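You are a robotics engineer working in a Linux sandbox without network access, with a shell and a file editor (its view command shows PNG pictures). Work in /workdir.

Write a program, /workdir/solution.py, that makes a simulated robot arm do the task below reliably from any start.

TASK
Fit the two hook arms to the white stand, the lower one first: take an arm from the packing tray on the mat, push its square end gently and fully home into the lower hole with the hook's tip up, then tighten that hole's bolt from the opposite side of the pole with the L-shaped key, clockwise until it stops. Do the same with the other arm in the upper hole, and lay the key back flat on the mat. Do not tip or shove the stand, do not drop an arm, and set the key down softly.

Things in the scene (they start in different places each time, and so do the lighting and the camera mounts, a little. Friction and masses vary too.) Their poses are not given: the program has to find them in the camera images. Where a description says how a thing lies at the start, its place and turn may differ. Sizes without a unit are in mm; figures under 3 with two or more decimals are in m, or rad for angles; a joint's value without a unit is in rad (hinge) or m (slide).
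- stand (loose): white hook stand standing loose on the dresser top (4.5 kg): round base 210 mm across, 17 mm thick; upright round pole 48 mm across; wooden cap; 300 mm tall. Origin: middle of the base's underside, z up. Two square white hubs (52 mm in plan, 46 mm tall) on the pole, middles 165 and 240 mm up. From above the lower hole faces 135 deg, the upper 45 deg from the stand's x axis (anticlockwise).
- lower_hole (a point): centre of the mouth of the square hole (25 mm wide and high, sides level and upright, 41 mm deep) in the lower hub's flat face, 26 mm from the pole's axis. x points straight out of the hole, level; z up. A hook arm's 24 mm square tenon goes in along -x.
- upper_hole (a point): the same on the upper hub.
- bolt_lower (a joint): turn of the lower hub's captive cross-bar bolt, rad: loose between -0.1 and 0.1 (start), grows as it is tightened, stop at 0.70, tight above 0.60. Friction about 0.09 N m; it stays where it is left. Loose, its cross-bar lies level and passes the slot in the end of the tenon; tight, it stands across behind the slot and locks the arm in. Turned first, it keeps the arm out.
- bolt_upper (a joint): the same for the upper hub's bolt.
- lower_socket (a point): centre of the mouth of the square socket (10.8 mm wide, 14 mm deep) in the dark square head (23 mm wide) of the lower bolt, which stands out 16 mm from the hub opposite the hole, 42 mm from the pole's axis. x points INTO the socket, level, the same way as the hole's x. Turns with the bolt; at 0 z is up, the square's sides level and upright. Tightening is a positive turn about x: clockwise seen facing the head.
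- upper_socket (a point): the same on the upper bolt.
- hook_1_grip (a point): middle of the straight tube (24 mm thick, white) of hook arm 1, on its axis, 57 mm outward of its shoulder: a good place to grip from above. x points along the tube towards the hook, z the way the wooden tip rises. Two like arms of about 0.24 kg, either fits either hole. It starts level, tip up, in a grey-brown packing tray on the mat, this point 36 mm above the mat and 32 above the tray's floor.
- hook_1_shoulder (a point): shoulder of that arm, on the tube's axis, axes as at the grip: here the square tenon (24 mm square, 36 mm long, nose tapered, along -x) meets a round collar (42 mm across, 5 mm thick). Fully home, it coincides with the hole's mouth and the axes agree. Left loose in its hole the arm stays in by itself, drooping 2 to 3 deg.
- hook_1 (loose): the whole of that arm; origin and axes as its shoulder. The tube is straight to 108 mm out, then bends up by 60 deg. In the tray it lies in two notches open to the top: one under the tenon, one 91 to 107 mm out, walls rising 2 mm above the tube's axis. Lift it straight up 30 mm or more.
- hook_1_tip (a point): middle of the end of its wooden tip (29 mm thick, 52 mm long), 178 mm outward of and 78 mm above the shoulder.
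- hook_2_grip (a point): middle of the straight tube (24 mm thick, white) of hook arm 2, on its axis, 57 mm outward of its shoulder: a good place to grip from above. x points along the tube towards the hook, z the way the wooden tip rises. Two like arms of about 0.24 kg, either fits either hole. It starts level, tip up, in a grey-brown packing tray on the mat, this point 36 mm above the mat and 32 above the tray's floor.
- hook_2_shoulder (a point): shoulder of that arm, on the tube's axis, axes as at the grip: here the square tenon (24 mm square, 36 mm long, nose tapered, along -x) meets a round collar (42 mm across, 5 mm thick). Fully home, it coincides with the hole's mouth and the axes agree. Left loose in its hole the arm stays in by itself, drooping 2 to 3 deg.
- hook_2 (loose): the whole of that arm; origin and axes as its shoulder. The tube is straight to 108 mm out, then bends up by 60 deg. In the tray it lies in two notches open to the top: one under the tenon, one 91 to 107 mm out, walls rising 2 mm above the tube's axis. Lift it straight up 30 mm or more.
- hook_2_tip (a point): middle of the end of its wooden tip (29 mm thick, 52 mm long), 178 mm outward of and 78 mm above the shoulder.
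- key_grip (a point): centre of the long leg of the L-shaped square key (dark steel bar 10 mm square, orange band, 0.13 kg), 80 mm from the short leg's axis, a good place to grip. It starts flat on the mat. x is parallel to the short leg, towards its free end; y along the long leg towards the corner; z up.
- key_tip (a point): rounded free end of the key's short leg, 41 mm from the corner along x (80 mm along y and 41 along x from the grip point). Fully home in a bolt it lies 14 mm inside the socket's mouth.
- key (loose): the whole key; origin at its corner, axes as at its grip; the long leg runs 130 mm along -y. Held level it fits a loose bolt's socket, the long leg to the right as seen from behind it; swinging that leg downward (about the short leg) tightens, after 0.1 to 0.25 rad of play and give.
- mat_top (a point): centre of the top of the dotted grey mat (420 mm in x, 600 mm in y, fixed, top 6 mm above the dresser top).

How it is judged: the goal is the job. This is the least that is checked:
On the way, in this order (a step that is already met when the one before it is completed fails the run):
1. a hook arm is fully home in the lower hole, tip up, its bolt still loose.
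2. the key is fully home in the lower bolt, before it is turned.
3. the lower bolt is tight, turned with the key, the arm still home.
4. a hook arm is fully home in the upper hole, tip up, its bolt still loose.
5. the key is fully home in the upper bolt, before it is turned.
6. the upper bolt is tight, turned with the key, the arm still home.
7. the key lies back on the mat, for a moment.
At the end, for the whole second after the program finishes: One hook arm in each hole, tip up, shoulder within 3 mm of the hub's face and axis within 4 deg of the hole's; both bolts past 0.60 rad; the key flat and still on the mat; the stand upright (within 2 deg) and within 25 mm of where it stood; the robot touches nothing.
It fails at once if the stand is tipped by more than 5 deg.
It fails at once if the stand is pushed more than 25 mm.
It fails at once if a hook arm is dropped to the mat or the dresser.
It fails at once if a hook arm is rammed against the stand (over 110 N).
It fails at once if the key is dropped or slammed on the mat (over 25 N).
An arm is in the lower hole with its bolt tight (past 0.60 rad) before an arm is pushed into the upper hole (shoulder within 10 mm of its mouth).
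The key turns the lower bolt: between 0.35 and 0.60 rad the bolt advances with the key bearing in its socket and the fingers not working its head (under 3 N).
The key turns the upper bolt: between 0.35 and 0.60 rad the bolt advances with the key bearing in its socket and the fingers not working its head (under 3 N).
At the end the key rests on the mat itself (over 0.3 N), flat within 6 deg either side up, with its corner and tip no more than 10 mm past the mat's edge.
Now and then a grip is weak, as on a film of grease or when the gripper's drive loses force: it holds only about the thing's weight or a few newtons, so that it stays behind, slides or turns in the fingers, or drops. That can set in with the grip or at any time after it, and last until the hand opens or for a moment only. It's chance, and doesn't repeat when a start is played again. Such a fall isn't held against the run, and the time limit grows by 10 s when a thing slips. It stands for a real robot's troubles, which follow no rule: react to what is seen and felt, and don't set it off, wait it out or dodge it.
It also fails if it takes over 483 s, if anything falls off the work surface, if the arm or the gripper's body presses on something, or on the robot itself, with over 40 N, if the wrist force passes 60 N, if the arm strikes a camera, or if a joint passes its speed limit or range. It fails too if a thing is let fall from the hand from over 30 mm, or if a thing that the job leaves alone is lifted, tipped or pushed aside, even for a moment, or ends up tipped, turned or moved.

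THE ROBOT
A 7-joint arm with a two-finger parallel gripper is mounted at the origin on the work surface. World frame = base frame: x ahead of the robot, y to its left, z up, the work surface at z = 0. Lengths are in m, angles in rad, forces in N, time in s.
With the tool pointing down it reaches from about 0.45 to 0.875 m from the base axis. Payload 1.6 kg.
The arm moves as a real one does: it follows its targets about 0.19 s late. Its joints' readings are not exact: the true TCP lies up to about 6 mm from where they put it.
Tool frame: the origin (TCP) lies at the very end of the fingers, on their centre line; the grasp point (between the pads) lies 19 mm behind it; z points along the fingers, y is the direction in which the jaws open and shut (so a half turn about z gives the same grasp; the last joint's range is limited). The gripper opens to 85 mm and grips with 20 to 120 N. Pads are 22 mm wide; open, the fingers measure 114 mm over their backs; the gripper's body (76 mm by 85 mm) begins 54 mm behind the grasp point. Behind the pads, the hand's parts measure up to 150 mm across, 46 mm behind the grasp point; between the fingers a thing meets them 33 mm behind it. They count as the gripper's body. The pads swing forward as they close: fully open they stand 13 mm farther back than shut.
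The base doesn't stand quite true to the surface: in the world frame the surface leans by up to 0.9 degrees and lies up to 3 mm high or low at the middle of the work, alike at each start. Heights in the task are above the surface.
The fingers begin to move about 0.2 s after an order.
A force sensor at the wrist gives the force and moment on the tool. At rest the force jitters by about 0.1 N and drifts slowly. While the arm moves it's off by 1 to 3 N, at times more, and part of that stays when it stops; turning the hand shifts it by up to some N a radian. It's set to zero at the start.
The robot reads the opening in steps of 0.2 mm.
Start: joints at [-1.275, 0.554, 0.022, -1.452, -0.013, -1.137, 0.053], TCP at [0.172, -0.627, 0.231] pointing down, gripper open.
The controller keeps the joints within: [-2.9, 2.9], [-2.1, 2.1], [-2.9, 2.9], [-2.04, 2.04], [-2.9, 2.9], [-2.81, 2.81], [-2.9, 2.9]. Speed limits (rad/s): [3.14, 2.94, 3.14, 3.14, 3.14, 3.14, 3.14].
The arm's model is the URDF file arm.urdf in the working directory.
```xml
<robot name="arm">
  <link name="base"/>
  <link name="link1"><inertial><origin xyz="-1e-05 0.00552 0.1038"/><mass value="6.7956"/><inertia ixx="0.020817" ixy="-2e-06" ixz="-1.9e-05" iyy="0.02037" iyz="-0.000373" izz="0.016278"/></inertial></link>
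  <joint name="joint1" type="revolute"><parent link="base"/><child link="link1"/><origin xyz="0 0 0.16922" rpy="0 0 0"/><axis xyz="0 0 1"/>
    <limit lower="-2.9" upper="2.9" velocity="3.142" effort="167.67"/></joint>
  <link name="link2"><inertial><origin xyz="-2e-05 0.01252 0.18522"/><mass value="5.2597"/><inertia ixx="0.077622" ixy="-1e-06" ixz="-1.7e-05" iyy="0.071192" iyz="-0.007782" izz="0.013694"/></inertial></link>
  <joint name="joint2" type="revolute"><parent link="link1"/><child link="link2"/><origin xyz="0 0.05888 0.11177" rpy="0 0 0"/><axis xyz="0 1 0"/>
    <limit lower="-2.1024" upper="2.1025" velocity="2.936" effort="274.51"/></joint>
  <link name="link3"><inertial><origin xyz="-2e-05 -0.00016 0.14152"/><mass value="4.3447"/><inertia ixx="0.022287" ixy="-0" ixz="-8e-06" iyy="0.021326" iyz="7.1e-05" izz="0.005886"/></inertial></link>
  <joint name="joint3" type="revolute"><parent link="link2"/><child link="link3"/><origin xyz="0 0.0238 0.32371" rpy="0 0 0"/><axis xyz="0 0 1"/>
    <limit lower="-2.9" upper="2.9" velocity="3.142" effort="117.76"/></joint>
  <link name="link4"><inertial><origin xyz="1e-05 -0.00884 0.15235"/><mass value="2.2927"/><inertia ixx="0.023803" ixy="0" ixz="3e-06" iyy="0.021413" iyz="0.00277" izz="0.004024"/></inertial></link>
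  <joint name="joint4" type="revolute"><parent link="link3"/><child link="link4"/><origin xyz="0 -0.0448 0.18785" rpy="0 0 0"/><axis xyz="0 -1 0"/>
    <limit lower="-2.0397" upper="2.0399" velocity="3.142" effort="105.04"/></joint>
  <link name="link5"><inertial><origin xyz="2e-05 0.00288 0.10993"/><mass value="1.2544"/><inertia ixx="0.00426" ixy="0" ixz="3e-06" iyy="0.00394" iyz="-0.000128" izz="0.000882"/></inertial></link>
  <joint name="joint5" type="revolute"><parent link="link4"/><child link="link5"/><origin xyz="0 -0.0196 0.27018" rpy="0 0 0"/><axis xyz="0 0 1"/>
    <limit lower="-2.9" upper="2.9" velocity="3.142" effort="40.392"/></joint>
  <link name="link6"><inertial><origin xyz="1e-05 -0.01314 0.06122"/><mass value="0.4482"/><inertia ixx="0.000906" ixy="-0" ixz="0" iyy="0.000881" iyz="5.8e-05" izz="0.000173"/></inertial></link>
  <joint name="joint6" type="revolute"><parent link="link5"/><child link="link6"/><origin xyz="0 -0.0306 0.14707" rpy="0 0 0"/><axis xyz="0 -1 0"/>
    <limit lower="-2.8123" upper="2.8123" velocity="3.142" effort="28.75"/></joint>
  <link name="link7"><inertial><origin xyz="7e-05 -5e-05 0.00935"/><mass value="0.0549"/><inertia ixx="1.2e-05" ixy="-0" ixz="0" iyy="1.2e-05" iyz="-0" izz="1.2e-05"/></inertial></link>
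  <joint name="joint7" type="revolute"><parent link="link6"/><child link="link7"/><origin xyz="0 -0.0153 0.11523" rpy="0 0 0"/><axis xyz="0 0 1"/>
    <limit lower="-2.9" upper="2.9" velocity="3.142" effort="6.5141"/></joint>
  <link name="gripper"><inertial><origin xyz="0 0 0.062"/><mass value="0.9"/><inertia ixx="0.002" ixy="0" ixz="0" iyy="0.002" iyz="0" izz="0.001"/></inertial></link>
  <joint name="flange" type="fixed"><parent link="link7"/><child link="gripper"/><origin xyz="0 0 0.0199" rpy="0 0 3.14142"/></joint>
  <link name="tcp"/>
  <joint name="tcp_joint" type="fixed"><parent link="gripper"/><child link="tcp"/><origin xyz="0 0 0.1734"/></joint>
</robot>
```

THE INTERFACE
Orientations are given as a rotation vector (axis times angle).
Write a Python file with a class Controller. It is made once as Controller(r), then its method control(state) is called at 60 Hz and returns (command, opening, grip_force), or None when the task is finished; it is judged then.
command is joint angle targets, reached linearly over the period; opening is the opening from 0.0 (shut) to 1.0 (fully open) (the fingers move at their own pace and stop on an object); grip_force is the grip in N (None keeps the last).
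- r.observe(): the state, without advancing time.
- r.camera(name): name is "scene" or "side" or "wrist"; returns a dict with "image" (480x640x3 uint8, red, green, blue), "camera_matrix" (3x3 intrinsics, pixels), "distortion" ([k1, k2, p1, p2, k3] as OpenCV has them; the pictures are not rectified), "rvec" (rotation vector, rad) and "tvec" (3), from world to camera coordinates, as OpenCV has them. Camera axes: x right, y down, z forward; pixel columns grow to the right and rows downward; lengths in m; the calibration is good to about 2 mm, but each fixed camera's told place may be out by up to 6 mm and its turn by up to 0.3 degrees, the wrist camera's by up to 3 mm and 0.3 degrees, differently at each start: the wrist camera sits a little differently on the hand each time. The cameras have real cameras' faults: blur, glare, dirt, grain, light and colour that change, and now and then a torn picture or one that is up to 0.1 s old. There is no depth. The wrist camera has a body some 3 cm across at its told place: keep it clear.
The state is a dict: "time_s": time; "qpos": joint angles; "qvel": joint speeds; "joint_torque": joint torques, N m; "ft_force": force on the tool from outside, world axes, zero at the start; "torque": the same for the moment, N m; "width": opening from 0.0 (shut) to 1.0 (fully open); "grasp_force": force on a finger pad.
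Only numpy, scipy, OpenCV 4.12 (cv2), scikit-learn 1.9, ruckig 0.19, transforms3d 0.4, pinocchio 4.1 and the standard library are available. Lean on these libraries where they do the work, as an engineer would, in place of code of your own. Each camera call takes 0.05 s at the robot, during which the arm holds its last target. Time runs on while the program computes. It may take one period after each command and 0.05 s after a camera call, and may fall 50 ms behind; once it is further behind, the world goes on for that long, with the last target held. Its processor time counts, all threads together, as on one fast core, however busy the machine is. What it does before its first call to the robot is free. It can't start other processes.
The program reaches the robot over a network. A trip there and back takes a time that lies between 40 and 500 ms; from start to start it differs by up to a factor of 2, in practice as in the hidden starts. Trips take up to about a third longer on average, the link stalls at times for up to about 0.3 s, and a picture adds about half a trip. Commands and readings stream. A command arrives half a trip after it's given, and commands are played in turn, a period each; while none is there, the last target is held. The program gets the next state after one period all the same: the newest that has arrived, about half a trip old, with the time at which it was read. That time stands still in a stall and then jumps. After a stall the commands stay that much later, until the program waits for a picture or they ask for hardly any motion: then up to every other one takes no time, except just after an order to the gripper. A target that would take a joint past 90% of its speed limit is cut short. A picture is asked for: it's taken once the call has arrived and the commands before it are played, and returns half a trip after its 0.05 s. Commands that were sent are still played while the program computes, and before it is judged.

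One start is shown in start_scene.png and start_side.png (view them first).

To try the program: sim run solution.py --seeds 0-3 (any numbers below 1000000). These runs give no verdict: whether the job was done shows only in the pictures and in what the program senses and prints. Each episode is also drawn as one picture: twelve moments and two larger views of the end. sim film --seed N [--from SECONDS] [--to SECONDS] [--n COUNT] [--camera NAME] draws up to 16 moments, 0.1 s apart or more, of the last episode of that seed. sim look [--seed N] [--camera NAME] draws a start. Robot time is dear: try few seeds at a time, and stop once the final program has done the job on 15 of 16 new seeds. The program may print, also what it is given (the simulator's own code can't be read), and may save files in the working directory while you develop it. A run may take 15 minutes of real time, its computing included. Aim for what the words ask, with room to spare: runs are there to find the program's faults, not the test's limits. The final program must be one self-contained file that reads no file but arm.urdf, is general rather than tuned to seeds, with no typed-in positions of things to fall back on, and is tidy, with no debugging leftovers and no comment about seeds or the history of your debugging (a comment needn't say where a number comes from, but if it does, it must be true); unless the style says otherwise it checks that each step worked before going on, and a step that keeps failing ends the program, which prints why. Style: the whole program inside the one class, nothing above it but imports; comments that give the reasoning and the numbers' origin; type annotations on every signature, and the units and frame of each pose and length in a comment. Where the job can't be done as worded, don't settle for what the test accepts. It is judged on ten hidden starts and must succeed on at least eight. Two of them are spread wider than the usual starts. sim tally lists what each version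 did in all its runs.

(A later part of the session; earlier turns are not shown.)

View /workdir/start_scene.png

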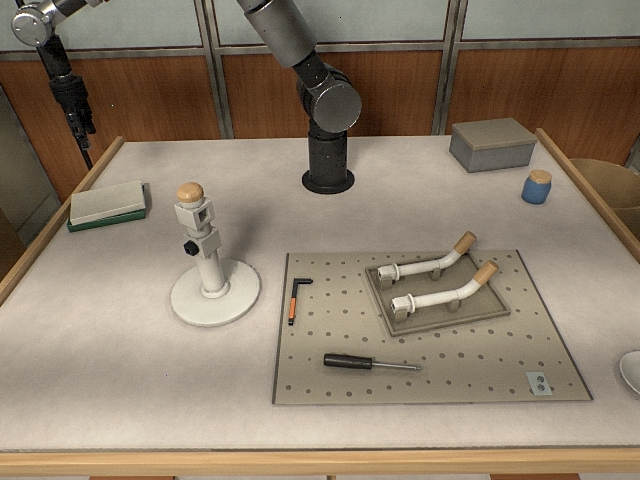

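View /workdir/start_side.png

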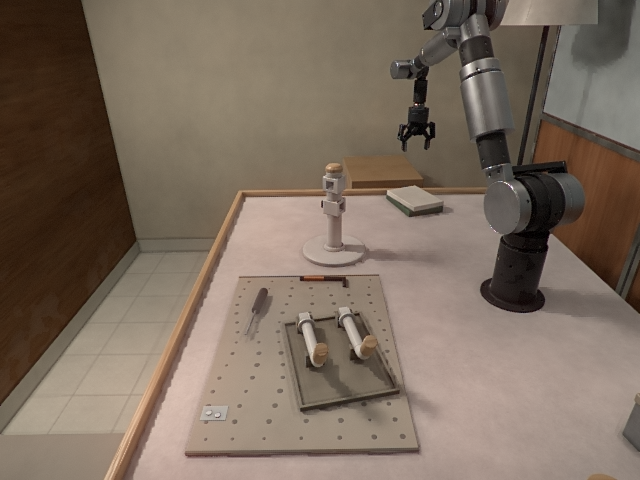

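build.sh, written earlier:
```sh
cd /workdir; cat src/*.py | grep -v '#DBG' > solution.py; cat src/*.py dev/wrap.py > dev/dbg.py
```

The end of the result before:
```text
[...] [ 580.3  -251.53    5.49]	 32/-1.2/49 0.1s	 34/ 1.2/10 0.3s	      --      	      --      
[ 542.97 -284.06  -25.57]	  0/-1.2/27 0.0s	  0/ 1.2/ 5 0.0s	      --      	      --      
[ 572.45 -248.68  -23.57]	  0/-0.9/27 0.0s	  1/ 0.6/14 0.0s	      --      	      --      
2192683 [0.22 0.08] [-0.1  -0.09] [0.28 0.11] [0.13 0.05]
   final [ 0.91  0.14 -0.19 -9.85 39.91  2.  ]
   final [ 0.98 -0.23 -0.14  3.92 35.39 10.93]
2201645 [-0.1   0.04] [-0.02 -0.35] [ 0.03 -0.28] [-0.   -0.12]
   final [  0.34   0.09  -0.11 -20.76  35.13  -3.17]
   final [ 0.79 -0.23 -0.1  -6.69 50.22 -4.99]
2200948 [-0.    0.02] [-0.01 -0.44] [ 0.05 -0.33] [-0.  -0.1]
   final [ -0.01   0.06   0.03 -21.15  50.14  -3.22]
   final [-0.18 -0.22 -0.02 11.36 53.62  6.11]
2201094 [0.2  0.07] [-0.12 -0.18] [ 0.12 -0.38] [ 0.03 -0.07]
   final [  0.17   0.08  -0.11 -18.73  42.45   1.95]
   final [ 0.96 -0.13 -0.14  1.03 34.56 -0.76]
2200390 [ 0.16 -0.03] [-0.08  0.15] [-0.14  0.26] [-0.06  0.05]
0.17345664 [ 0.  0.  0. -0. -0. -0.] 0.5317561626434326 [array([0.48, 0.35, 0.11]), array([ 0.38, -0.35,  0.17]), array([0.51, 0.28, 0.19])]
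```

```bash
cd /workdir; PYTHONPATH=dev python3 - <<'E'
from ed import F
f=F('src/05_job.py')
f.cut('    def swing(','    def tighten','''    def swings(self, level: int) -> list[list[Array]]:
        """The key's poses (world frame, m) from 22 mm clear of the bolt to the end of the turn.

        First with the long leg to the right; then down or left, for a key that fell over.
        """
        # The square has 0.08 rad of play each way, so the hand need not lean far towards the pole.
        start = max(self.bolts[level], -0.06)
        return [[self.socket(level) @ self.pose(x, rx=turn + quarters * np.pi / 2) for x, turn in
                 ((-0.036, start), (0, start), (0, 0.5), (0, 1.03), (-0.036, 0.75))]
                for quarters in range(3)]

''')
f.rep('''            yield from self.take(self.key, self.swing(level))
        yield from self.present(self.swing(level))''','''            yield from self.take(self.key, self.swings(level))
        _, home, *_ = yield from self.present(self.swings(level))''')
f.rep("self.push(self.swing(level)[1],","self.push(home,")
f.rep("turn, torque = self.between(self.socket(level), aim)[3], 0.0","up = self.socket(level)[:3, :3].T @ aim[:3, 2]\n        turn, torque = (np.arctan2(-up[1], up[2]) + 0.4) % (np.pi / 2) - 0.4, 0.0")
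f.rep("self.take(hook, self.entry(level),","self.take(hook, [self.entry(level)],")
f.rep("self.present(self.entry(level))","self.present([self.entry(level)])")
f.rep("[self.pose(z=0.05) @ self.key_place()])","[[self.pose(z=0.05) @ self.key_place()]])")
f.rep("[self.pose(z=height) @ poses[0] for height in (0.05, 0.01)])","[[self.pose(z=height) @ poses[0] for height in (0.05, 0.01)]])")
f.cut('    def present(','    def put_back','''    def present(self, plans: Sequence[list[Array]]) -> Generator:
        """Carry the held thing to the start of the first plan in reach, allowing for slips.

        A plan is a run of the thing's poses (world frame, m); the one chosen is returned.
        """
        for _ in range(3):
            for poses in plans:
                if path := self.reach(self.grip, poses):
                    yield from self.travel(path[0])
                    if not self.check_grip():
                        return poses
                    break
        self.slipped = True
        raise self.Setback(f"{self.held.name} has slipped too much in the fingers")

''')
f.cut('    def take(','        else:\n            thing.moved = True\n            raise self.Setback(f"{thing.name} lies','''    def take(self, thing: Record, plans: Sequence[list[Array]], lift: bool = True) -> Generator:
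        """Grip the thing so that it can follow one of the plans (see present), and lift it."""
        spread = 0.016  # m, twice the room beside the bar
        away = np.array([0, 0, 0.06 * lift])  # m, world frame
        if thing is self.key and thing.pose[2, 3] > 0.12:  # left hanging in a bolt
            away = -0.04 * thing.pose[:3, 0]
        for grasp in self.grasps(thing):
            tool, grip = thing.pose @ grasp, np.linalg.inv(grasp)
            ways = [self.pose(*shift) @ thing.pose for shift in (-0.06 * tool[:3, 2], 0 * away, away)]
            path = self.reach(grip, ways, thing, spread)
            # No plan is in reach that would point the fingers up.
            if path and any((poses[0] @ grasp)[2, 2] < 0.5 and self.reach(grip, poses, thing)
                            for poses in plans):
                break
''')
f.rep('''        if lift:
            yield from self.glide(self.pose(z=0.003) @ tool, rest=False)''','''        yield from self.glide(self.pose(*away / 20) @ tool, rest=False)''')
f.rep("self.pose(z=0.06 * lift) @ tool","self.pose(*away) @ tool")
f.rep("if self.held and not self.reach(self.grip, self.entry(level)):","if self.held and (self.slipped or self.weak()) and self.reach(self.grip, [self.held.place]):")
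f=F('src/20_vision.py')
f.rep("meetings.append((rank + other_rank,","meetings.append((rank + other_rank + 100 * (first[2] > 0.12),")
f=F('dev/plan2.py')
f.rep("goals=s.entry(1) if kind[0]=='h' else s.swing(","goals=[s.entry(1)] if kind[0]=='h' else s.swings(")
f.rep("s.reach(np.linalg.inv(gr),goals,th)","next(filter(None,(s.reach(np.linalg.inv(gr),x,th) for x in goals if (x[0]@gr)[2,2]<.5)),None)")
f=F('dev/mock.py'); f.rep("    def weak","    def tumble(s,v,t,p): return 1,p\n    def weak")
E
sh build.sh; export OMP_NUM_THREADS=1; python3 dev/plan2.py | cut -f1,4,5;  for k in 0 1 2 3; do python3 dev/mock.py $((k*30)) $((k*30+30)) > /tmp/m$k 2>&1 & done; wait; cat /tmp/m? | grep -c Both; grep -h "^[0-9]* \[.*again" /tmp/m?; grep -h Error /tmp/m?
```

```text
[ 567.33 -278.42  -27.95]	  1/ 0.0/ 9 0.0s	  0/ 0.0/11 0.0s
[ 556.06 -223.96  -22.79]	  1/ 0.0/ 9 0.0s	  0/ 0.0/11 0.0s
[ 533.55 -276.12   10.71]	  1/ 0.0/ 9 0.0s	 26/-0.9/ 7 0.2s
[ 517.71 -281.06   10.06]	  1/ 0.0/ 9 0.0s	 20/-1.2/27 0.2s
[ 594.88 -259.09   18.81]	  1/ 0.0/ 9 0.0s	  2/-0.9/15 0.0s
[ 582.45 -235.36   -4.23]	  1/ 0.0/ 9 0.0s	  0/ 0.3/11 0.0s
[ 558.43 -272.54  -11.55]	  1/ 0.0/ 9 0.0s	  0/ 0.3/11 0.0s
[ 566.26 -228.22    8.78]	  1/ 0.0/ 9 0.0s	  4/ 0.9/ 7 0.0s
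[ 539.43 -221.02  -14.06]	  1/ 0.0/ 9 0.0s	  0/ 0.0/11 0.0s
[ 588.32 -277.05    0.16]	  1/ 0.0/ 9 0.0s	 43/-0.6/24 0.3s
[ 596.04 -283.39   11.42]	  1/ 0.0/ 9 0.0s	  5/-1.2/20 0.1s
[ 521.57 -260.06    0.07]	  1/ 0.0/ 9 0.0s	  2/-1.2/15 0.0s
[ 532.57 -224.26  -20.53]	  1/ 0.0/ 9 0.0s	  0/ 0.0/11 0.0s
[ 587.83 -231.58   10.55]	  1/ 0.0/ 9 0.0s	 66/-1.2/17 0.5s
[ 584.79 -271.12    5.14]	  1/ 0.0/ 9 0.0s	 11/-1.2/24 0.1s
[ 572.35 -234.73  -12.78]	  1/ 0.0/ 9 0.0s	  2/ 0.0/15 0.0s
[ 561.02 -265.54  -25.3 ]	  1/ 0.0/ 9 0.0s	  0/ 0.0/11 0.0s
[ 586.06 -287.12   -2.11]	  1/ 0.0/ 9 0.0s	  4/ 0.6/ 7 0.0s
[ 545.94 -242.61  -15.96]	  1/ 0.0/ 9 0.0s	  4/ 0.0/ 7 0.0s
[ 547.83 -225.93  -16.31]	  1/ 0.0/ 9 0.0s	 25/-0.3/41 0.2s
[ 535.21 -263.11  -23.91]	  1/ 0.0/ 9 0.0s	  0/ 0.0/11 0.0s
[ 580.3  -251.53    5.49]	  1/ 0.0/ 9 0.0s	  4/ 0.6/ 7 0.0s
[ 542.97 -284.06  -25.57]	  1/ 0.0/ 9 0.0s	  0/ 0.0/11 0.0s
[ 572.45 -248.68  -23.57]	  1/ 0.0/ 9 0.0s	  4/ 0.0/ 7 0.0s
0
TypeError: M.push() missing 1 required positional argument: 'z'
TypeError: M.push() missing 1 required positional argument: 'z'
TypeError: M.push() missing 1 required positional argument: 'z'
TypeError: M.push() missing 1 required positional argument: 'z'
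```

```bash
cd /workdir; sed -i 's/stops,l,z)/stops,z)/; s/x>=0\],l,z/x>=0],z/' dev/mock.py; export OMP_NUM_THREADS=1; for k in 0 1 2 3; do python3 dev/mock.py $((k*30)) $((k*30+30)) > /tmp/m$k 2>&1 & done; wait; cat /tmp/m? | grep -c Both; grep -h "^[0-9]* \[.*again" /tmp/m?; grep -h Error /tmp/m?
cat > dev/drop.py <<'E'

Logged=Controller
class Controller(Logged):
    """Test only: opens the fingers once in mid-carry for an arm and once for the key."""
    done=(); until=0
    def control(s,st):
        out=super().control(st)
        if out and s.held:
            kind='key' if s.held is s.key else 'hook'
            if kind not in s.done and np.linalg.norm((s.tool_pose(s.joints)-s.stand.pose)[:2,3])<(.2 if kind=='hook' else .16):
                s.done+=(kind,); s.until=len(s.log)+15; s.say('INJECT',kind)
        if out and len(s.log)<s.until: out=(out[0],.45,out[2])
        return out
E
echo 'cat dev/dbg.py dev/drop.py > dev/dbgdrop.py' >> build.sh; sh build.sh; time sim run dev/dbgdrop.py --seeds 7-9 > r2.txt; grep -v " turn \| out \| back " r2.txt | cut -c1-200
```

```text
114
29 [ 514.5  -259.49   -4.04] [551.83 -76.95  74.29] 40 s, fit_arm: there is no clear way for the arm; trying again.
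37 [ 573.37 -247.07  -26.55] [517.09 -56.12  66.5 ] 41 s, tighten: the key lies where no useful grip can reach it; trying again.
64 [ 594.91 -258.13  -26.71] [578.79 -60.43  62.03] 40 s, tighten: the key lies where no useful grip can reach it; trying again.
66 [ 593.14 -244.57  -26.35] [558.13 -20.19 114.53] 40 s, tighten: the key lies where no useful grip can reach it; trying again.
98 [ 594.93 -231.89  -26.39] [515.04 -42.24  83.65] 40 s, tighten: the key lies where no useful grip can reach it; trying again.
106 [ 598.42 -296.77  -23.86] [531.09 -38.19  63.31] 68 s, tighten: there is no clear way for the arm; trying again.
seed 7: ran (259.12 s, 29.68 s of it while the program computed)
  peaks (forces smoothed over 0.04 s; joint_speed as a share of its limit): {'wrist_N': 11.6, 'joint_speed': 0.47}
  printed:
       0.0 == survey
       1.0 the stand 0.179 [0.128] 11
       1.0 hook arm 1 0.166 [0.127] 9
       1.0 hook arm 2 0.153 [0.056] 10
       1.0 the key 0.184 [0.106] 11
      27.2 cal 0.07 [48 28 24 15  0 37 24 12 33] [ 0.34  4.85  1.01 -2.71 -3.87 -1.72 -0.58 -0.06  0.49 -0.47 -3.24 -2.34 -1.14  0.61 -0.09  1.81 -0.2   1.95  2.69  1.5   0.26  1.21  2.96 -0.18 -2.7  
      27.2 the stand [ 488.89 -251.21    0.16    0.02   -0.     -7.9 ] [ -3.22  -3.35 -15.77] [0.69 0.78 0.7  0.78 0.83]
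      27.2 hook arm 1 [430.9  150.47  42.02   0.07  -0.02  88.25] [-0.72  0.79  4.4 ] [0.82 0.79 0.78 0.83]
      27.2 hook arm 2 [530.97 147.38  42.02  -0.01   0.02  88.33] [-1.08 -0.12  5.78] [0.79 0.68 0.75 0.63]
      27.2 the key [531.13 -21.56  11.    -0.    -0.   100.16] [ -2.1    0.79 -14.7 ] [0.9  0.64 0.85 0.69]
      27.2 bolt 0 -0.06 [ -0.32  -0.33  -0.06 -59.26] 0.66
      27.2 bolt 1 0.04 [ 0.03  0.01 -0.12 27.3 ] 0.753
      27.2 == fit_arm 0
      36.2 shut [ 57.    -5.17 -16.19 162.28  -0.     0.  ] [-0.89  0.27 -4.73  0.03  0.07 -0.01] 22.789 35.68
      41.0 INJECT hook
      41.6 WEAK 0
      43.1 weak over 0
      46.5 == fit_arm 0
      49.6 near 0.046 0.291
      49.6 mark [299.05 -24.69  18.1 ] 0.087 0.111 [ 472.9   -18.91   13.58   85.95    2.   -158.12]
      49.6 mark [129.32 610.23  92.68] 0.087 0.111 [ 472.9   -18.91   13.58   85.95    2.   -158.12]
      49.6 mark [322.98  68.93  78.16] 0.044 0.111 [ 472.9   -18.91   13.58   85.95    2.   -158.12]
      64.8 measure [ -0.56  12.39  -3.19  59.82 -20.96 -34.22] [ 474.3   -22.5    27.33   89.75    4.32 -159.37] False [0.85 0.71 0.78 0.76]
      73.1 shut [  57.      4.85  -16.29 -163.43   -0.      0.  ] [ 0.21 -2.07 -8.4  -0.03 -0.04  0.03] 22.789 35.648
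      78.0 grip 0.16 0.154 [ 0.04 -0.28  0.4  -7.08 -6.48 -1.27] 98
      93.9 push [0.2 0.  0.  0.  0.  0. ] 0.282 [-2.47  0.16  0.08 -0.   -0.02 -0.03] 98
      95.0 push [1. 0. 0. 0. 0. 0.] 0.237 [-8.21  0.87  1.1   0.02  0.02 -0.08] 98
     100.0 stand [-0.27  0.04  0.07  0.01 -0.05  1.19] 0.805
     100.0 seated [ 1.22 -0.12 -0.2   1.85 49.77 10.38] 0.578
     100.0 == tighten 0
     107.4 shut [  0.  -66.   -3.7 180.    0.  -90. ] [ 0.37 -1.66 -8.32 -0.01 -0.03  0.01] 8.6 39.254
     111.4 INJECT key
     112.0 WEAK 0
     113.8 weak over 0
     117.0 == tighten 0
     119.2 near 0.075 0.4
     119.2 mark [ 653.48 -291.25    4.28] 0.169 0.184 [ 589.11 -353.13    0.38  178.28    1.72  -46.33]
     127.6 measure [-0.69 -0.93 -0.13 29.99 55.97  2.93] [ 589.31 -351.98    4.69 -179.79   -2.05  -46.46] True [0.76 0.73 0.81 0.84]
     135.7 shut [  0.   -66.25   0.98   0.    14.32 -90.  ] [ 0.2   0.46 -0.71  0.07 -0.03  0.  ] 8.385 37.701
     144.2 grip 0.171 0.169 [ 1.25  0.07 -0.06  2.1  -8.76 -6.08] 101
     154.9 push [1.   0.07 0.   0.   0.   0.  ] -0.703 [-2.82 -0.19  0.1  -0.01  0.06 -0.01] 101
     156.0 push [1.7  0.07 0.   0.   0.   0.  ] -1.411 [-5.04 -1.4  -0.01 -0.01  0.02 -0.01] 101
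     173.0 grip 0.19 0.189 [ 0.21 -0.58  1.19  4.94 -2.97  0.6 ] 101
     179.4 stand [-0.02  0.55 -0.   -0.12  0.02 -3.62] 0.723
     179.4 bolt 0 0.66 [  0.37  -0.39  -0.04 692.07] 0.683
     179.4 == return_key
     183.0 grip 0.197 0.195 [ 0.82 -0.79 -0.47  4.48 -8.62 -5.71] 101
     189.9 down 0.0 [-0.92  0.25  4.56] 0.0
     195.5 measure [  0.16  -0.46  -0.8  -16.06 -44.43   2.91] [525.26  13.8   11.8  179.08   2.55 -80.03] True [0.82 0.89]
     195.5 == fit_arm 1
    195 s, fit_arm: hook arm 2 lies where no useful grip can reach it; trying again.
     197.9 == fit_arm 1
     200.1 near 0.141 0.746
     209.4 measure [-0.09  1.48  0.11 29.78  1.44 -8.12] [ 474.3   -22.43   28.22   89.74    4.78 -159.3 ] False [0.85 0.71 0.81 0.66]
    209 s, fit_arm: hook arm 2 lies where no useful grip can reach it; trying again.
     212.0 == fit_arm 1
     215.4 near 0.139 0.746
     224.5 measure [-0.03  0.49  0.01 26.51  0.28 -0.5 ] [ 474.34  -22.41   28.11   89.54    4.81 -159.28] False [0.85 0.7  0.82 0.64]
    225 s, fit_arm: hook arm 2 lies where no useful grip can reach it; trying again.
     227.2 == fit_arm 1
     230.7 near 0.138 0.746
     239.8 measure [ 0.04  0.69  0.02 32.67 -0.04 -0.06] [ 474.29  -22.42   28.2    89.7     4.82 -159.28] False [0.85 0.7  0.82 0.62]
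    240 s, fit_arm: hook arm 2 lies where no useful grip can reach it; trying again.
     242.6 == fit_arm 1
     246.0 near 0.14 0.741
     255.2 measure [-0.02  0.46 -0.   27.59 -0.01  0.17] [ 474.33  -22.41   28.07   89.56    4.81 -159.28] False [0.85 0.7  0.82 0.65]
    Giving up: fit_arm keeps failing: hook arm 2 lies where no useful grip can reach it.
    saved data/run_2208772.pkl deque([32, 31, 32, 35, 33], maxlen=5)
seed 8: ran (294.49 s, 20.96 s of it while the program computed)
  peaks (forces smoothed over 0.04 s; joint_speed as a share of its limit): {'wrist_N': 9.98, 'joint_speed': 0.47}
  printed:
       0.0 == survey
       0.9 the stand 0.135 [0.103] 12
       0.9 hook arm 1 0.156 [0.132] 10
       0.9 hook arm 2 0.151 [0.071] 11
       0.9 the key 0.205 [0.117] 11
      25.9 cal 0.062 [38 28 20 10  0 26 17 14 26] [-0.65  5.76  0.99 -2.57 -3.77 -1.46 -1.06 -1.36 -2.23  1.59  3.12  1.93 -3.73 -0.41  2.24 -3.28 -2.94 -2.15  1.25  1.56 -0.51  0.96  0.97 -0.41 -8.23
      25.9 the stand [ 471.23 -267.34    0.14    0.02   -0.02    1.88] [ -8.26   3.88 -54.45] [0.64 0.75 0.64 0.78 0.79]
      25.9 hook arm 1 [457.22 144.73  42.02   0.04   0.01  79.77] [ 5.7   3.56 13.35] [0.76 0.75 0.78 0.81]
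      25.9 hook arm 2 [555.65 126.85  42.02  -0.07   0.02  79.83] [ 4.27  5.6  14.45] [0.72 0.81 0.73 0.65]
      25.9 the key [486.72 -23.69  11.    -0.01   0.    91.66] [ 3.09  5.51 -5.96] [0.86 0.63 0.73 0.84]
      25.9 bolt 0 -0.06 [ -0.12  -0.15   0.3  -80.48] 0.599
      25.9 bolt 1 -0.04 [  0.07  -0.01  -0.11 -39.64] 0.718
      25.9 == fit_arm 0
      33.9 shut [ 57.    -0.17 -17.   179.44  -0.     0.  ] [ 0.87 -0.5  -6.03  0.    0.    0.02] 22.789 35.801
      38.2 INJECT hook
      38.8 WEAK 0
      40.3 weak over 0
      43.3 == fit_arm 0
      46.5 near 0.069 0.422
      46.5 mark [ 358.4  -231.53   19.17] 0.074 0.117 [ 448.36  -80.74   25.84  -79.18    4.48 -139.37]
      58.0 measure [ 0.14  0.48  0.25 44.54 11.12 35.36] [ 448.24  -80.94   27.31  -76.06    6.87 -139.5 ] False [0.79 0.53 0.75 0.8 ]
      67.0 shut [ 57.    -0.2  -17.   179.32  -0.     0.  ] [-0.22  0.09 -7.48  0.04  0.03  0.02] 22.789 35.416
      73.5 grip 0.138 0.14 [-2.17 -0.07  0.48  3.25 -1.38 -0.55] 98
      88.2 push [0.2 0.  0.  0.  0.  0. ] 0.505 [-4.05  0.19  1.1  -0.02  0.04 -0.04] 98
      96.5 stand [-0.24  0.14  0.06 -0.02 -0.16  0.15] 0.777
      96.5 seated [ 1.14 -0.25 -0.27 -2.51 56.15 13.15] 0.491
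      96.5 == tighten 0
     103.5 shut [  0.  -66.   -3.7 180.    0.  -90. ] [-0.34 -0.61 -9.99 -0.    0.    0.02] 8.6 39.252
     108.3 INJECT key
     108.8 WEAK 0
     110.1 weak over 0
     113.0 == tighten 0
     115.2 near 0.129 0.581
     115.2 mark [ 642.42 -270.04    4.06] 0.193 0.201 [ 582.43 -333.99   -0.14 -180.      1.72  -43.72]
     123.2 measure [  0.07   0.82  -0.3   -0.69  57.68 -15.67] [ 581.91 -334.62    4.63 -179.83   -2.2   -42.83] True [0.67 0.72 0.89 0.66]
     130.6 shut [  0.   -66.25   0.98   0.    14.32 -90.  ] [ 0.04  0.06 -0.7   0.03  0.01  0.  ] 8.385 37.596
     139.0 grip 0.143 0.145 [ -0.24  -0.02   3.9   46.01 -15.78   6.04] 101
     148.9 push [1.   0.   0.   0.   0.47 0.  ] -0.738 [-2.83 -0.65 -0.05 -0.    0.07 -0.01] 101
     149.9 push [1.7 0.  0.  0.  0.6 0. ] -1.487 [-4.94 -1.25  0.01 -0.02  0.05 -0.  ] 101
     166.0 grip 0.202 0.206 [ 0.27 -0.4   1.49  2.3  21.76 -2.12] 101
     171.9 stand [ -0.32   0.33  -0.02  -0.3   -0.07 -16.45] 0.763
     174.6 stand [-0.42  0.28  0.03 -0.22 -0.11 -4.83] 0.72
     174.6 bolt 0 0.74 [  0.33  -0.42   0.44 717.37] 0.839
     174.6 == return_key
     177.9 grip 0.196 0.193 [  1.29  -0.77   0.93   6.46  -3.41 -10.9 ] 101
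     184.2 down 0.0 [-1.06 -0.23  4.95] 0.0
     189.6 measure [  0.58  -0.25  -0.46   0.7  -10.55  -7.01] [ 485.95   11.73   11.46 -179.95    0.6   -87.94] True [0.79 0.89]
     189.6 == fit_arm 1
     200.1 shut [ 58.67  12.97  -3.08 103.25   1.65 173.03] [ 0.1   0.13 -5.46  0.03 -0.05  0.03] 22.574 36.662
     207.5 grip 0.155 0.155 [-0.21 -0.94  0.29 35.12  0.63 11.1 ] 99
     222.3 push [0.2 0.  0.  0.  0.  0. ] 0.1 [-2.24  0.42  0.52  0.02  0.01 -0.03] 99
     223.3 push [1. 0. 0. 0. 0. 0.] 0.029 [-7.45  1.66  1.09  0.01  0.02 -0.15] 99
     228.9 stand [ 0.13  0.15  0.01 -0.09  0.06  0.6 ] 0.696
     228.9 seated [  0.06  -0.13  -0.07   1.01 107.15  22.71] 0.579
     228.9 == tighten 1
     236.4 shut [  0.  -66.    3.7   0.    0.  -90. ] [-0.15 -0.27 -9.73 -0.   -0.    0.03] 8.6 39.25
     243.9 grip 0.175 0.168 [ 1.37 -0.8  -0.82  9.62 66.48 -9.73] 103
     253.9 push [1.   0.01 0.   0.   0.01 0.  ] -0.75 [-2.93 -0.62 -0.72  0.02  0.01 -0.01] 103
     254.8 push [ 1.7   0.01 -0.    0.    0.01  0.  ] -1.313 [-5.32 -1.29 -0.58  0.03 -0.03 -0.01] 103
     269.5 grip 0.203 0.192 [ 1.21 -0.77 -0.62  1.67 -7.92 -2.76] 103
     275.0 stand [ 0.16 -0.06  0.03 -0.01  0.02  3.99] 0.682
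     275.0 bolt 1 0.68 [  0.36   0.4   -0.48 691.55] 0.696
     275.0 == return_key
     280.2 grip 0.203 0.206 [  0.81  -0.63   0.83  -1.78 -13.47  -9.18] 103
     286.5 down 0.0 [-0.67  0.32  5.82] 0.0
     291.7 measure [ 0.03 -0.44 -0.65  2.02 -4.89 -7.36] [ 486.12   12.28   11.65 -179.87    0.28  -87.92] True [0.79 0.9 ]
    saved data/run_2209333.pkl deque([36, 35, 28, 28, 27], maxlen=5)
seed 9: ran (314.46 s, 56.43 s of it while the program computed)
  peaks (forces smoothed over 0.04 s; joint_speed as a share of its limit): {'wrist_N': 9.27, 'joint_speed': 0.47}
  printed:
       0.0 == survey
       1.0 the stand 0.158 [0.129] 12
       1.0 hook arm 1 0.159 [0.135] 10
       1.0 hook arm 2 0.135 [0.068] 10
       1.0 the key 0.161 [0.108] 11
      29.6 cal 0.075 [43 26 30 23  0 34 24 21 33] [ 0.04  4.75  1.72 -2.76 -4.29 -1.7  -1.4  -0.25  3.03 -3.44  1.18 -2.61  2.31  2.18 -3.49 -3.39  5.4   1.58  4.11 -0.7  -0.57  1.4  -3.42  0.33 -4.56
      29.6 the stand [ 516.1  -344.92    0.22    0.01   -0.03   -7.92] [ -2.95 -13.6   18.82] [0.79 0.76 0.6  0.57 0.71]
      29.6 hook arm 1 [623.09 226.41  42.02  -0.     0.   108.01] [-6.53  3.1   0.09] [0.78 0.75 0.78 0.74]
      29.6 hook arm 2 [527.88 195.63  42.01   0.12  -0.   107.95] [-7.28  2.73 -0.89] [0.8  0.7  0.71 0.83]
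      29.6 the key [515.61 -29.8   11.01  -0.    -0.    87.4 ] [-10.72   1.45 -10.42] [0.81 0.67 0.83 0.62]
      29.6 bolt 0 0.08 [-0.05  0.29 -0.05 84.52] 0.658
      29.6 bolt 1 0.08 [-0.19 -0.31 -0.02 98.54] 0.677
      29.6 == fit_arm 0
      39.1 shut [ 57.    -0.13 -17.   179.57  -0.     0.  ] [ 0.27  0.26 -5.74  0.02 -0.02  0.01] 22.789 35.88
      43.1 INJECT hook
      43.8 WEAK 0
      44.8 weak over 0
      48.5 == fit_arm 0
      51.8 near 0.019 0.222
      51.8 mark [ 309.4  -159.85   17.79] 0.071 0.113 [ 470.64 -235.03   24.28  -84.4     4.71  136.  ]
      65.5 measure [ 0.47 -0.2   1.2  98.33 10.24 31.24] [ 469.25 -235.4    27.1   -78.98    7.15  135.65] False [0.62 0.63 0.74 0.76]
      75.4 shut [ 57.    -0.16 -17.   179.44  -0.     0.  ] [ 0.68 -0.09 -6.78  0.    0.01  0.02] 22.789 35.421
      82.4 grip 0.16 0.159 [ 0.92 -0.    0.93 -5.87 -3.67 -1.46] 98
     100.6 push [1. 0. 0. 0. 0. 0.] -0.246 [-5.16 -0.18  1.4  -0.01  0.09 -0.07] 98
     109.2 stand [ 0.19  0.18  0.08 -0.03  0.03 -2.4 ] 0.682
     109.2 seated [ 0.   -0.19 -0.04  1.32 56.82 -0.04] 0.598
     109.2 == tighten 0
     117.3 shut [  0.  -66.   -3.7 180.    0.  -90. ] [-0.09 -0.11 -9.33  0.02 -0.05  0.02] 8.6 39.329
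     122.7 INJECT key
     123.4 WEAK 0
     125.0 weak over 0
     128.4 == tighten 0
     130.7 near 0.123 0.588
     130.7 mark [ 689.18 -373.04    3.19] 0.164 0.191 [ 622.47 -429.75    1.42  178.16   -4.01  -50.29]
     139.8 measure [  -0.58    1.04    0.92   24.6  -106.65   -4.01] [ 621.32 -430.02    5.43  179.81    1.54  -50.17] True [0.76 0.75 0.8  0.68]
     148.2 shut [  0.  -66.    3.7   0.    0.  -90. ] [ 0.44 -0.21 -5.93  0.02 -0.03 -0.  ] 8.6 39.531
     156.3 grip 0.153 0.153 [  0.22   2.54   2.08  -4.45 -37.03  -5.97] 103
     168.0 push [1. 0. 0. 0. 0. 0.] -0.615 [-3.19 -0.11  0.1   0.   -0.01 -0.01] 103
     169.1 push [1.7 0.  0.  0.  0.  0. ] -1.304 [-6.16 -1.56 -0.39 -0.01 -0.03  0.  ] 103
     185.8 grip 0.151 0.15 [-0.39 -0.5  -0.67  3.    7.2   3.46] 102
     192.3 stand [-0.66  0.18 -0.01  0.1  -0.07 -3.68] 0.618
     192.3 bolt 0 0.66 [  0.64   0.06  -0.04 700.28] 0.69
     192.3 == return_key
     196.1 grip 0.215 0.213 [ 0.61 -0.67 -1.5  -4.01  9.25 -4.22] 102
     203.6 down 0.0 [-0.65 -0.01  3.81] 0.0
     209.6 measure [ 0.15 -0.38 -0.17 -6.28  3.82  2.18] [517.61   5.99  11.18 179.64  -0.22 -92.72] True [0.82 0.86]
     209.6 == fit_arm 1
    210 s, fit_arm: hook arm 1 lies where no useful grip can reach it; trying again.
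     212.6 == fit_arm 1
     215.2 near 0.125 0.678
     215.2 mark [ 308.21 -159.62   20.54] 0.082 0.125 [ 469.5  -235.08   21.11  -86.24    6.57  135.67]
     215.2 mark [ 284.53 -164.76    3.93] 0.08 0.125 [ 469.5  -235.08   21.11  -86.24    6.57  135.67]
     215.2 mark [ 545.98 -116.71  216.3 ] 0.047 0.125 [ 469.5  -235.08   21.11  -86.24    6.57  135.67]
     234.1 measure [ -0.84  -3.4    0.24 118.52   0.71   1.32] [ 469.58 -235.27   27.13  -79.64    7.23  135.62] False [0.67 0.6  0.7  0.67]
    234 s, fit_arm: hook arm 1 lies where no useful grip can reach it; trying again.
     237.2 == fit_arm 1
     240.5 near 0.126 0.705
     240.5 mark [ 308.38 -159.74   20.11] 0.079 0.126 [ 469.82 -235.02   20.76  -85.76    6.65  135.64]
     240.5 mark [ 283.75 -164.83    2.35] 0.081 0.126 [ 469.82 -235.02   20.76  -85.76    6.65  135.64]
     240.5 mark [ 379.12 -198.7   195.04] 0.058 0.126 [ 469.82 -235.02   20.76  -85.76    6.65  135.64]
     259.2 measure [ -0.66  -3.74   0.56 111.21  -1.01  -0.92] [ 469.55 -235.25   27.13  -79.57    7.17  135.67] False [0.66 0.59 0.71 0.69]
    259 s, fit_arm: hook arm 1 lies where no useful grip can reach it; trying again.
     262.4 == fit_arm 1
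     265.6 near 0.128 0.707
     265.6 mark [ 308.23 -159.39   20.74] 0.083 0.128 [ 469.8  -235.     20.75  -85.68    6.59  135.69]
     265.6 mark [ 284.11 -164.8     3.7 ] 0.081 0.128 [ 469.8  -235.     20.75  -85.68    6.59  135.69]
     265.6 mark [ 546.14 -116.64  216.52] 0.047 0.128 [ 469.8  -235.     20.75  -85.68    6.59  135.69]
     285.4 measure [ -0.74  -3.7    0.54 109.83   0.89   1.01] [ 469.61 -235.27   27.08  -79.58    7.24  135.63] False [0.7  0.61 0.71 0.69]
    285 s, fit_arm: hook arm 1 lies where no useful grip can reach it; trying again.
     288.4 == fit_arm 1
     291.7 near 0.126 0.71
     291.7 mark [ 308.3  -159.79   19.95] 0.081 0.126 [ 469.86 -235.01   20.7   -85.7     6.65  135.65]
     291.7 mark [ 283.81 -164.88    2.52] 0.08 0.126 [ 469.86 -235.01   20.7   -85.7     6.65  135.65]
     291.7 mark [ 379.1  -198.67  195.06] 0.058 0.126 [ 469.86 -235.01   20.7   -85.7     6.65  135.65]
     310.3 measure [ -0.68  -3.74   0.57 110.35  -0.47  -0.64] [ 469.6  -235.25   27.08  -79.56    7.2   135.65] False [0.68 0.6  0.71 0.69]
    Giving up: fit_arm keeps failing: hook arm 1 lies where no useful grip can reach it.
    saved data/run_2209862.pkl deque([31, 46, 38, 38, 36], maxlen=5)
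seed 7 drawn, picture: /workdir/pics/film_15_7.png
seed 8 drawn, picture: /workdir/pics/film_15_8.png
seed 9 drawn, picture: /workdir/pics/film_15_9.png
3 run

real	7m5.445s
user	0m0.023s
sys	0m0.010s
```

```bash
cd /workdir; PYTHONPATH=dev python3 - <<'E'
from ed import F
f=F('src/05_job.py')
f.cut('    def take(','        yield from self.travel(path[0])\n        if self.support(self.look','''    def lift(self, thing: Record, pose: Array) -> Array:
        """The shift (world frame, m) that frees a thing gripped at this pose."""
        if pose[2, 3] < 0.12:
            return np.array([0, 0, 0.06])
        # Up at a hub: the key is drawn out of its bolt, an arm stays to be pushed on.
        return -0.04 * pose[:3, 0] * (thing is self.key)

    def approach(self, thing: Record, pose: Array, grasp: Array) -> list[Array] | None:
        """Joints to come from 60 mm, grip (grasp: thing's frame) and lift it from pose (world, m)."""
        shifts = (-0.06 * (pose @ grasp)[:3, 2], (0, 0, 0), self.lift(thing, pose))
        return self.reach(np.linalg.inv(grasp), [self.pose(*shift) @ pose for shift in shifts],
                          thing, self.SPREAD)

    def take(self, thing: Record, plans: Sequence[list[Array]]) -> Generator:
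        """Pick the thing up so that it can follow one of the plans (see present)."""
        grasps, useful = self.grasps(thing), []
        for grasp in grasps:
            # A plan that would point the fingers up needs no closer look.
            if any((poses[0] @ grasp)[2, 2] < 0.5 and self.reach(np.linalg.inv(grasp), poses, thing)
                   for poses in plans):
                if self.approach(thing, thing.pose, grasp):
                    return (yield from self.pick(thing, grasp))
                useful.append(grasp)
        # No useful grip can be had where it lies, so first move it, lying as it does, to bare table.
        local = np.linalg.inv(self.table) @ thing.pose
        bottom = min(self.mapped(local, ball[:3])[2] - ball[3] for ball in self.balls(thing))
        lie = self.pose(*-self.mapped(local, thing.middle)[:2], -bottom) @ local
        first = next((grasp for grasp in grasps if self.approach(thing, thing.pose, grasp)), None)
        for spot, turn in product(self.bare_spots() if first is not None else [], range(6)):
            place = self.table @ self.pose(*spot, rz=turn) @ lie
            if all(any(self.approach(thing, place, grasp) for grasp in some)
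                   for some in ([first], useful[:3])):
                yield from self.pick(thing, first)
                yield from self.set_down([place], 0.004)
                return (yield from self.take(thing, plans))
        thing.moved = True
        raise self.Setback(f"{thing.name} lies where no useful grip can reach it")

    def pick(self, thing: Record, grasp: Array) -> Generator:
        """Grip the thing with the tool at grasp (thing's frame, m) and lift it."""
        tool, away = thing.pose @ grasp, self.lift(thing, thing.pose)
        path = self.approach(thing, thing.pose, grasp)
        self.opening = (thing.thickness + self.SPREAD) / self.STROKE
''')
f.rep("thing.thickness + 0.016","thing.thickness + self.SPREAD")
f.cut('    def put_back(','    def pressed(','''    def put_back(self) -> Generator:
        """Set the held thing down where it first lay."""
        places = self.key_places() if self.held is self.key else [self.held.place]
        yield from self.set_down(places, 0.0035 if self.slipped else 0.001)

    def set_down(self, places: Sequence[Array], height: float) -> Generator:
        """Lower the held thing to one of the places (world frame, m), by feel from height (m)
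        above it, and see where it came to lie."""
        thing, expected, pivots = self.held, self.grip, [np.eye(4)]
        if thing is self.key and self.slipped:
            # If the key has swung in the fingers, the hand leans up to 0.3 rad and the rest is
            # made up by pivoting the key on its lower end.
            side = np.sign(places[0][2, 2])
            lean = np.arctan2(self.grip[2, 1], -side * self.grip[2, 2])
            slope = lean - np.clip(lean, -0.3, 0.3)
            end = self.pose(y=0.0 if slope < 0 else -0.125)
            pivots = [end @ self.pose(rx=-side * each) @ np.linalg.inv(end)
                      for each in np.linspace(slope, 0, 1 + int(np.ceil(abs(slope) / 0.2)))]
        poses = yield from self.present([[self.pose(z=0.05) @ place @ pivots[0], place @ pivots[0]]
                                         for place in places])
        if len(pivots) > 1 and np.linalg.norm(self.between(expected, self.grip)[3:]) > 0.1:
            raise self.Setback(f"{thing.name} has turned further in the fingers")
        place = poses[-1] @ np.linalg.inv(pivots[0])
        zero, tool = self.wrench(), poses[-1] @ np.linalg.inv(self.grip)
        yield from self.glide(self.pose(z=height) @ tool)
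        self.grip_force = self.LIGHT_GRIP
        for pivot in pivots[1:]:
            tool[:3, 3] = (place @ pivot @ np.linalg.inv(self.grip))[:3, 3]
            if (yield from self.pressed(self.pose(z=height) @ tool, zero)) > 10:
                height += 0.002
            self.say('pivot', self.felt(zero, self.table)[:3])  #DBG
        # Hand on mat is 20 N/mm stiff (measured): a 0.5 mm step stays well under the 25 N limit.
        while (yield from self.pressed(self.pose(z=height) @ tool, zero)) < 2.0:
            height -= 0.0005
            if height < -0.008:
                yield from self.back_off()
                raise self.Setback(f"nothing is felt under {thing.name}")
        self.say('down', height*1e3, self.felt(zero, self.table)[:3])  #DBG
        yield from self.let_go()
        thing.pose = place
        yield from self.measure(thing, self.look("wrist"), [1.3])

''')
# fingers (tool z) in the key frame have +y when the corner hangs low
f.rep("end = self.pose(y=0.0 if slope < 0 else -0.125)","end = self.pose(y=0.0 if slope > 0 else -0.125)")
f.cut('        if not self.held and np.linalg.norm((self.key.pose','    # ------------------------------------------------------------------ handling','''        now, then = [self.mapped(pose, self.key.middle) for pose in (self.key.pose, self.key.place)]
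        if not self.held and (np.linalg.norm(now - then) > 0.01 or self.key.pose[2, 2] ** 2 < 0.995):
            yield from self.take(self.key, [[place] for place in self.key_places()])
        if self.held:
            yield from self.put_back()
        if self.flat(self.key, self.key.pose) is None:
            raise self.Setback("the key does not lie flat")

    def key_places(self) -> list[Array]:
        """Poses (world frame, m) on the patch where the key first lay, the same side up as now."""
        # A key that hangs from the fingers counts as lying the way it was picked up.
        over = (self.key.rest if self.held else self.key.pose)[2, 2] < 0
        middle = self.pose(*self.key.middle)
        return [self.key.place @ middle @ self.pose(ry=np.pi * over, rz=turn) @ np.linalg.inv(middle)
                for turn in (0, np.pi)]

''')
f.rep('''    def inspect(''','''    def bare_spots(self) -> list[Array]:
        """Places in easy reach (table frame, m) round which a fixed camera sees only bare top."""
        disc = [step for step in self.grid(0.003, 0.12, 0.12, 0) if np.linalg.norm(step) < 0.12]
        spots = []
        for view, spot in product(self.look("scene", "side"), self.grid(0.04, 0.8, 0.8, 0)):
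            if 0.5 < np.linalg.norm(spot) < 0.8:
                pixels = np.int32(self.project(view, self.mapped(self.table, spot + disc))[0])
                if ((pixels >= 0) & (pixels < [640, 480])).all():
                    at = pixels[:, 1], pixels[:, 0]
                    # Soft shadows pass; the edges of things, and the floor's darkness, don't.
                    if np.mean(abs(view.slopes[at]).max(1) > 0.04) < 0.01 and view.grey[at].mean() > 0.8:
                        spots.append(spot)
        self.say('bare', np.array(spots)[:, :2].tolist() if spots else None)  #DBG
        return sorted(spots, key=lambda spot: np.linalg.norm(spot - self.stand.pose[:3, 3]))

    def inspect(''')
f.rep("views = yield from self.inspect(level, -70)","views = (yield from self.inspect(level, -70)) + self.look(\"scene\", \"side\")")
f=F('src/00_head.py')
f.rep("    MAT =","    SPREAD = 0.016  # m by which the pads open wider than a bar\n    MAT =")
f.rep("middle=(0.01, -0.06, 0)","middle=(0.018, -0.0625, 0)")
f=F('src/30_motion.py')
f.cut('            balls = np.vstack([balls, *[','        centres = []','''            load = self.balls(self.held)
            balls = np.vstack([balls, np.c_[self.mapped(self.grip, load[:, :3]), load[:, 3]]])
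''')
f.rep('    def clearance(','''    def balls(self, thing: Record) -> Array:
        """Centres and radii of balls that roughly fill an arm or the key (its own frame, m)."""
        return np.array([[*self.mapped(part.frame, (x, 0, 0)), part.half[1]]
                         for part in thing.shape if part.solid
                         for x in np.linspace(-1, 1, 5) * max(0, part.half[0] - part.half[1])])

    def clearance(''')
f.rep("def route(self, goal: Array) ->","def route(self, goal: Array, room: float = 0.015) ->")
f.rep("keeps 15 mm clear","keeps room (m) clear"); f.rep("min(0.015, self","min(room, self"); f.rep("gap) >= 0.015","gap) >= room"); f.rep("down[0]], 0.015)","down[0]], room)")
f.rep('''        raise self.Setback("there is no clear''','''        if room > 0.005:
            return self.route(goal, 0.005)
        raise self.Setback("there is no clear''')
f=F('dev/mock.py')
f.rep("u(.51,.6),u(-.3,-.22),rz=np.radians(u(-30,20))","u(.45,.62),u(-.36,-.23),rz=np.radians(u(-24,20))"); f.rep("u(.49,.57),u(.15,.24)","u(.47,.59),u(.12,.26)"); f.rep("u(.51,.62),u(-.08,.05)","u(.48,.64),u(-.07,.06)")
f.rep("    def weak","    def bare_spots(s): print('BARE',end=' '); return [np.array(p) for p in [(.74,-.3,0),(.5,-.55,0),(.6,-.52,0)] if np.linalg.norm(p-s.stand.pose[:3,3])>.22]\n    def weak")
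E
sh build.sh; export OMP_NUM_THREADS=1; for k in 0 1 2 3; do python3 dev/mock.py $((k*50)) $((k*50+50)) > /tmp/m$k 2>&1 & done; wait; cat /tmp/m? | grep -c Both; grep -h "^[0-9]* \[.*\(again\|BARE\)" /tmp/m? | cut -c1-200; grep -h Error /tmp/m?
cat > dev/b.py <<'E'
from mock import *
for f in ('2208772','2209862'):
    d,s,V=load(f); at(d,s,999); s.table=s.pose(0,0,.0033,.005,.01); last={v.name:v for v in V}; s.look=lambda *n:[last[x] for x in n]
    t=time.time(); sp=s.bare_spots(); print(time.time()-t)
    m=M(None); m.mount=MOUNT; m.table=s.table; m.bare_spots=lambda:sp
    for a,b in zip(m.things,s.things): a.pose=a.place=b.pose
    m.job=m.insist(m.fit_arm,1); t=time.time(); print(m.go(),time.time()-t)
d,s,V=load('2209333'); at(d,s,999); n=len(V)
for lv in (0,1):
    h=[h for h in s.hooks if s.sits_in(h,lv)][0]; vs=[V[n-4],V[n-3],V[n-6]]; P=s.fit(vs,h,s.hole(lv)@s.pose(ry=.06),[2e-3,3e-4,3e-4,.02,.03,.03]); print('   final',s.between(s.hole(lv),P)*1e3)
print([(i,round(p['t'])) for i,p in enumerate(d['pics']) if round(p['t']) in (96,97,229)])
E
python3 dev/b.py
```

```text
0
TypeError: Controller.take() got an unexpected keyword argument 'lift'
TypeError: Controller.take() got an unexpected keyword argument 'lift'
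TypeError: Controller.take() got an unexpected keyword argument 'lift'
TypeError: Controller.take() got an unexpected keyword argument 'lift'
 bare [[-0.16, -0.64], [-0.16, -0.6], [-0.16, -0.56], [-0.16, -0.52], [-0.16, -0.48], [-0.12, -0.64], [-0.12, -0.6], [-0.12, -0.56], [-0.12, -0.52], [-0.08, -0.52], [0.2, 0.48], [0.24, 0.44], [0.24, 0.48], [0.28, 0.6], [0.28, 0.64], [0.32, 0.6], [0.32, 0.64], [0.36, -0.6], [0.36, -0.56], [0.36, -0.52], [0.36, -0.48], [0.4, -0.64], [0.4, -0.6], [0.4, -0.56], [0.4, -0.52], [0.4, -0.48], [0.44, -0.64], [0.44, -0.6], [0.44, -0.56], [0.44, -0.52], [0.44, -0.48], [0.44, -0.44], [0.48, -0.6], [0.48, -0.56], [0.48, -0.52], [0.48, -0.48], [0.48, -0.44], [0.52, -0.6], [0.52, -0.56], [0.52, -0.52], [0.52, -0.48], [0.52, -0.44], [0.56, -0.56], [0.56, -0.52], [0.56, -0.48], [0.56, -0.44], [0.6, -0.52], [0.6, -0.48], [0.6, -0.44], [0.64, -0.44], [0.64, -0.4], [0.68, -0.4], [0.68, -0.36], [0.72, -0.32], [0.72, -0.28], [0.72, -0.24], [0.64, -0.44], [0.64, -0.4], [0.64, -0.36], [0.64, -0.32], [0.68, -0.4], [0.68, -0.36], [0.68, -0.32], [0.68, -0.28], [0.72, -0.32], [0.72, -0.28]]
1.8889744281768799
Traceback (most recent call last):
  File "/workdir/dev/b.py", line 7, in <module>
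    m.job=m.insist(m.fit_arm,1); t=time.time(); print(m.go(),time.time()-t)
                                                      ~~~~^^
  File "/workdir/dev/mock.py", line 28, in go
    s.t+=1/60; o=Base.control(s,dict(time_s=s.t,qpos=q,width=s.opening,grasp_force=0,ft_force=np.zeros(3),torque=np.zeros(3)))
                 ~~~~~~~~~~~~^^^^^^^^^^^^^^^^^^^^^^^^^^^^^^^^^^^^^^^^^^^^^^^^^^^^^^^^^^^^^^^^^^^^^^^^^^^^^^^^^^^^^^^^^^^^^^^^^
  File "/workdir/dev/dbg.py", line 101, in control
    next(self.job)
    ~~~~^^^^^^^^^^
  File "/workdir/dev/dbg.py", line 125, in insist
    return (yield from step(*arguments))
            ^^^^^^^^^^^^^^^^^^^^^^^^^^^
  File "/workdir/dev/dbg.py", line 193, in fit_arm
    yield from self.take(hook, [self.entry(level)], lift=not self.sits_in(hook, level))
               ~~~~~~~~~^^^^^^^^^^^^^^^^^^^^^^^^^^^^^^^^^^^^^^^^^^^^^^^^^^^^^^^^^^^^^^^
  File "/workdir/dev/mock.py", line 24, in take
    def take(s,t,*a,**k): s.want=t; return super().take(t,*a,**k)
                                           ~~~~~~~~~~~~^^^^^^^^^^
TypeError: Controller.take() got an unexpected keyword argument 'lift'
```

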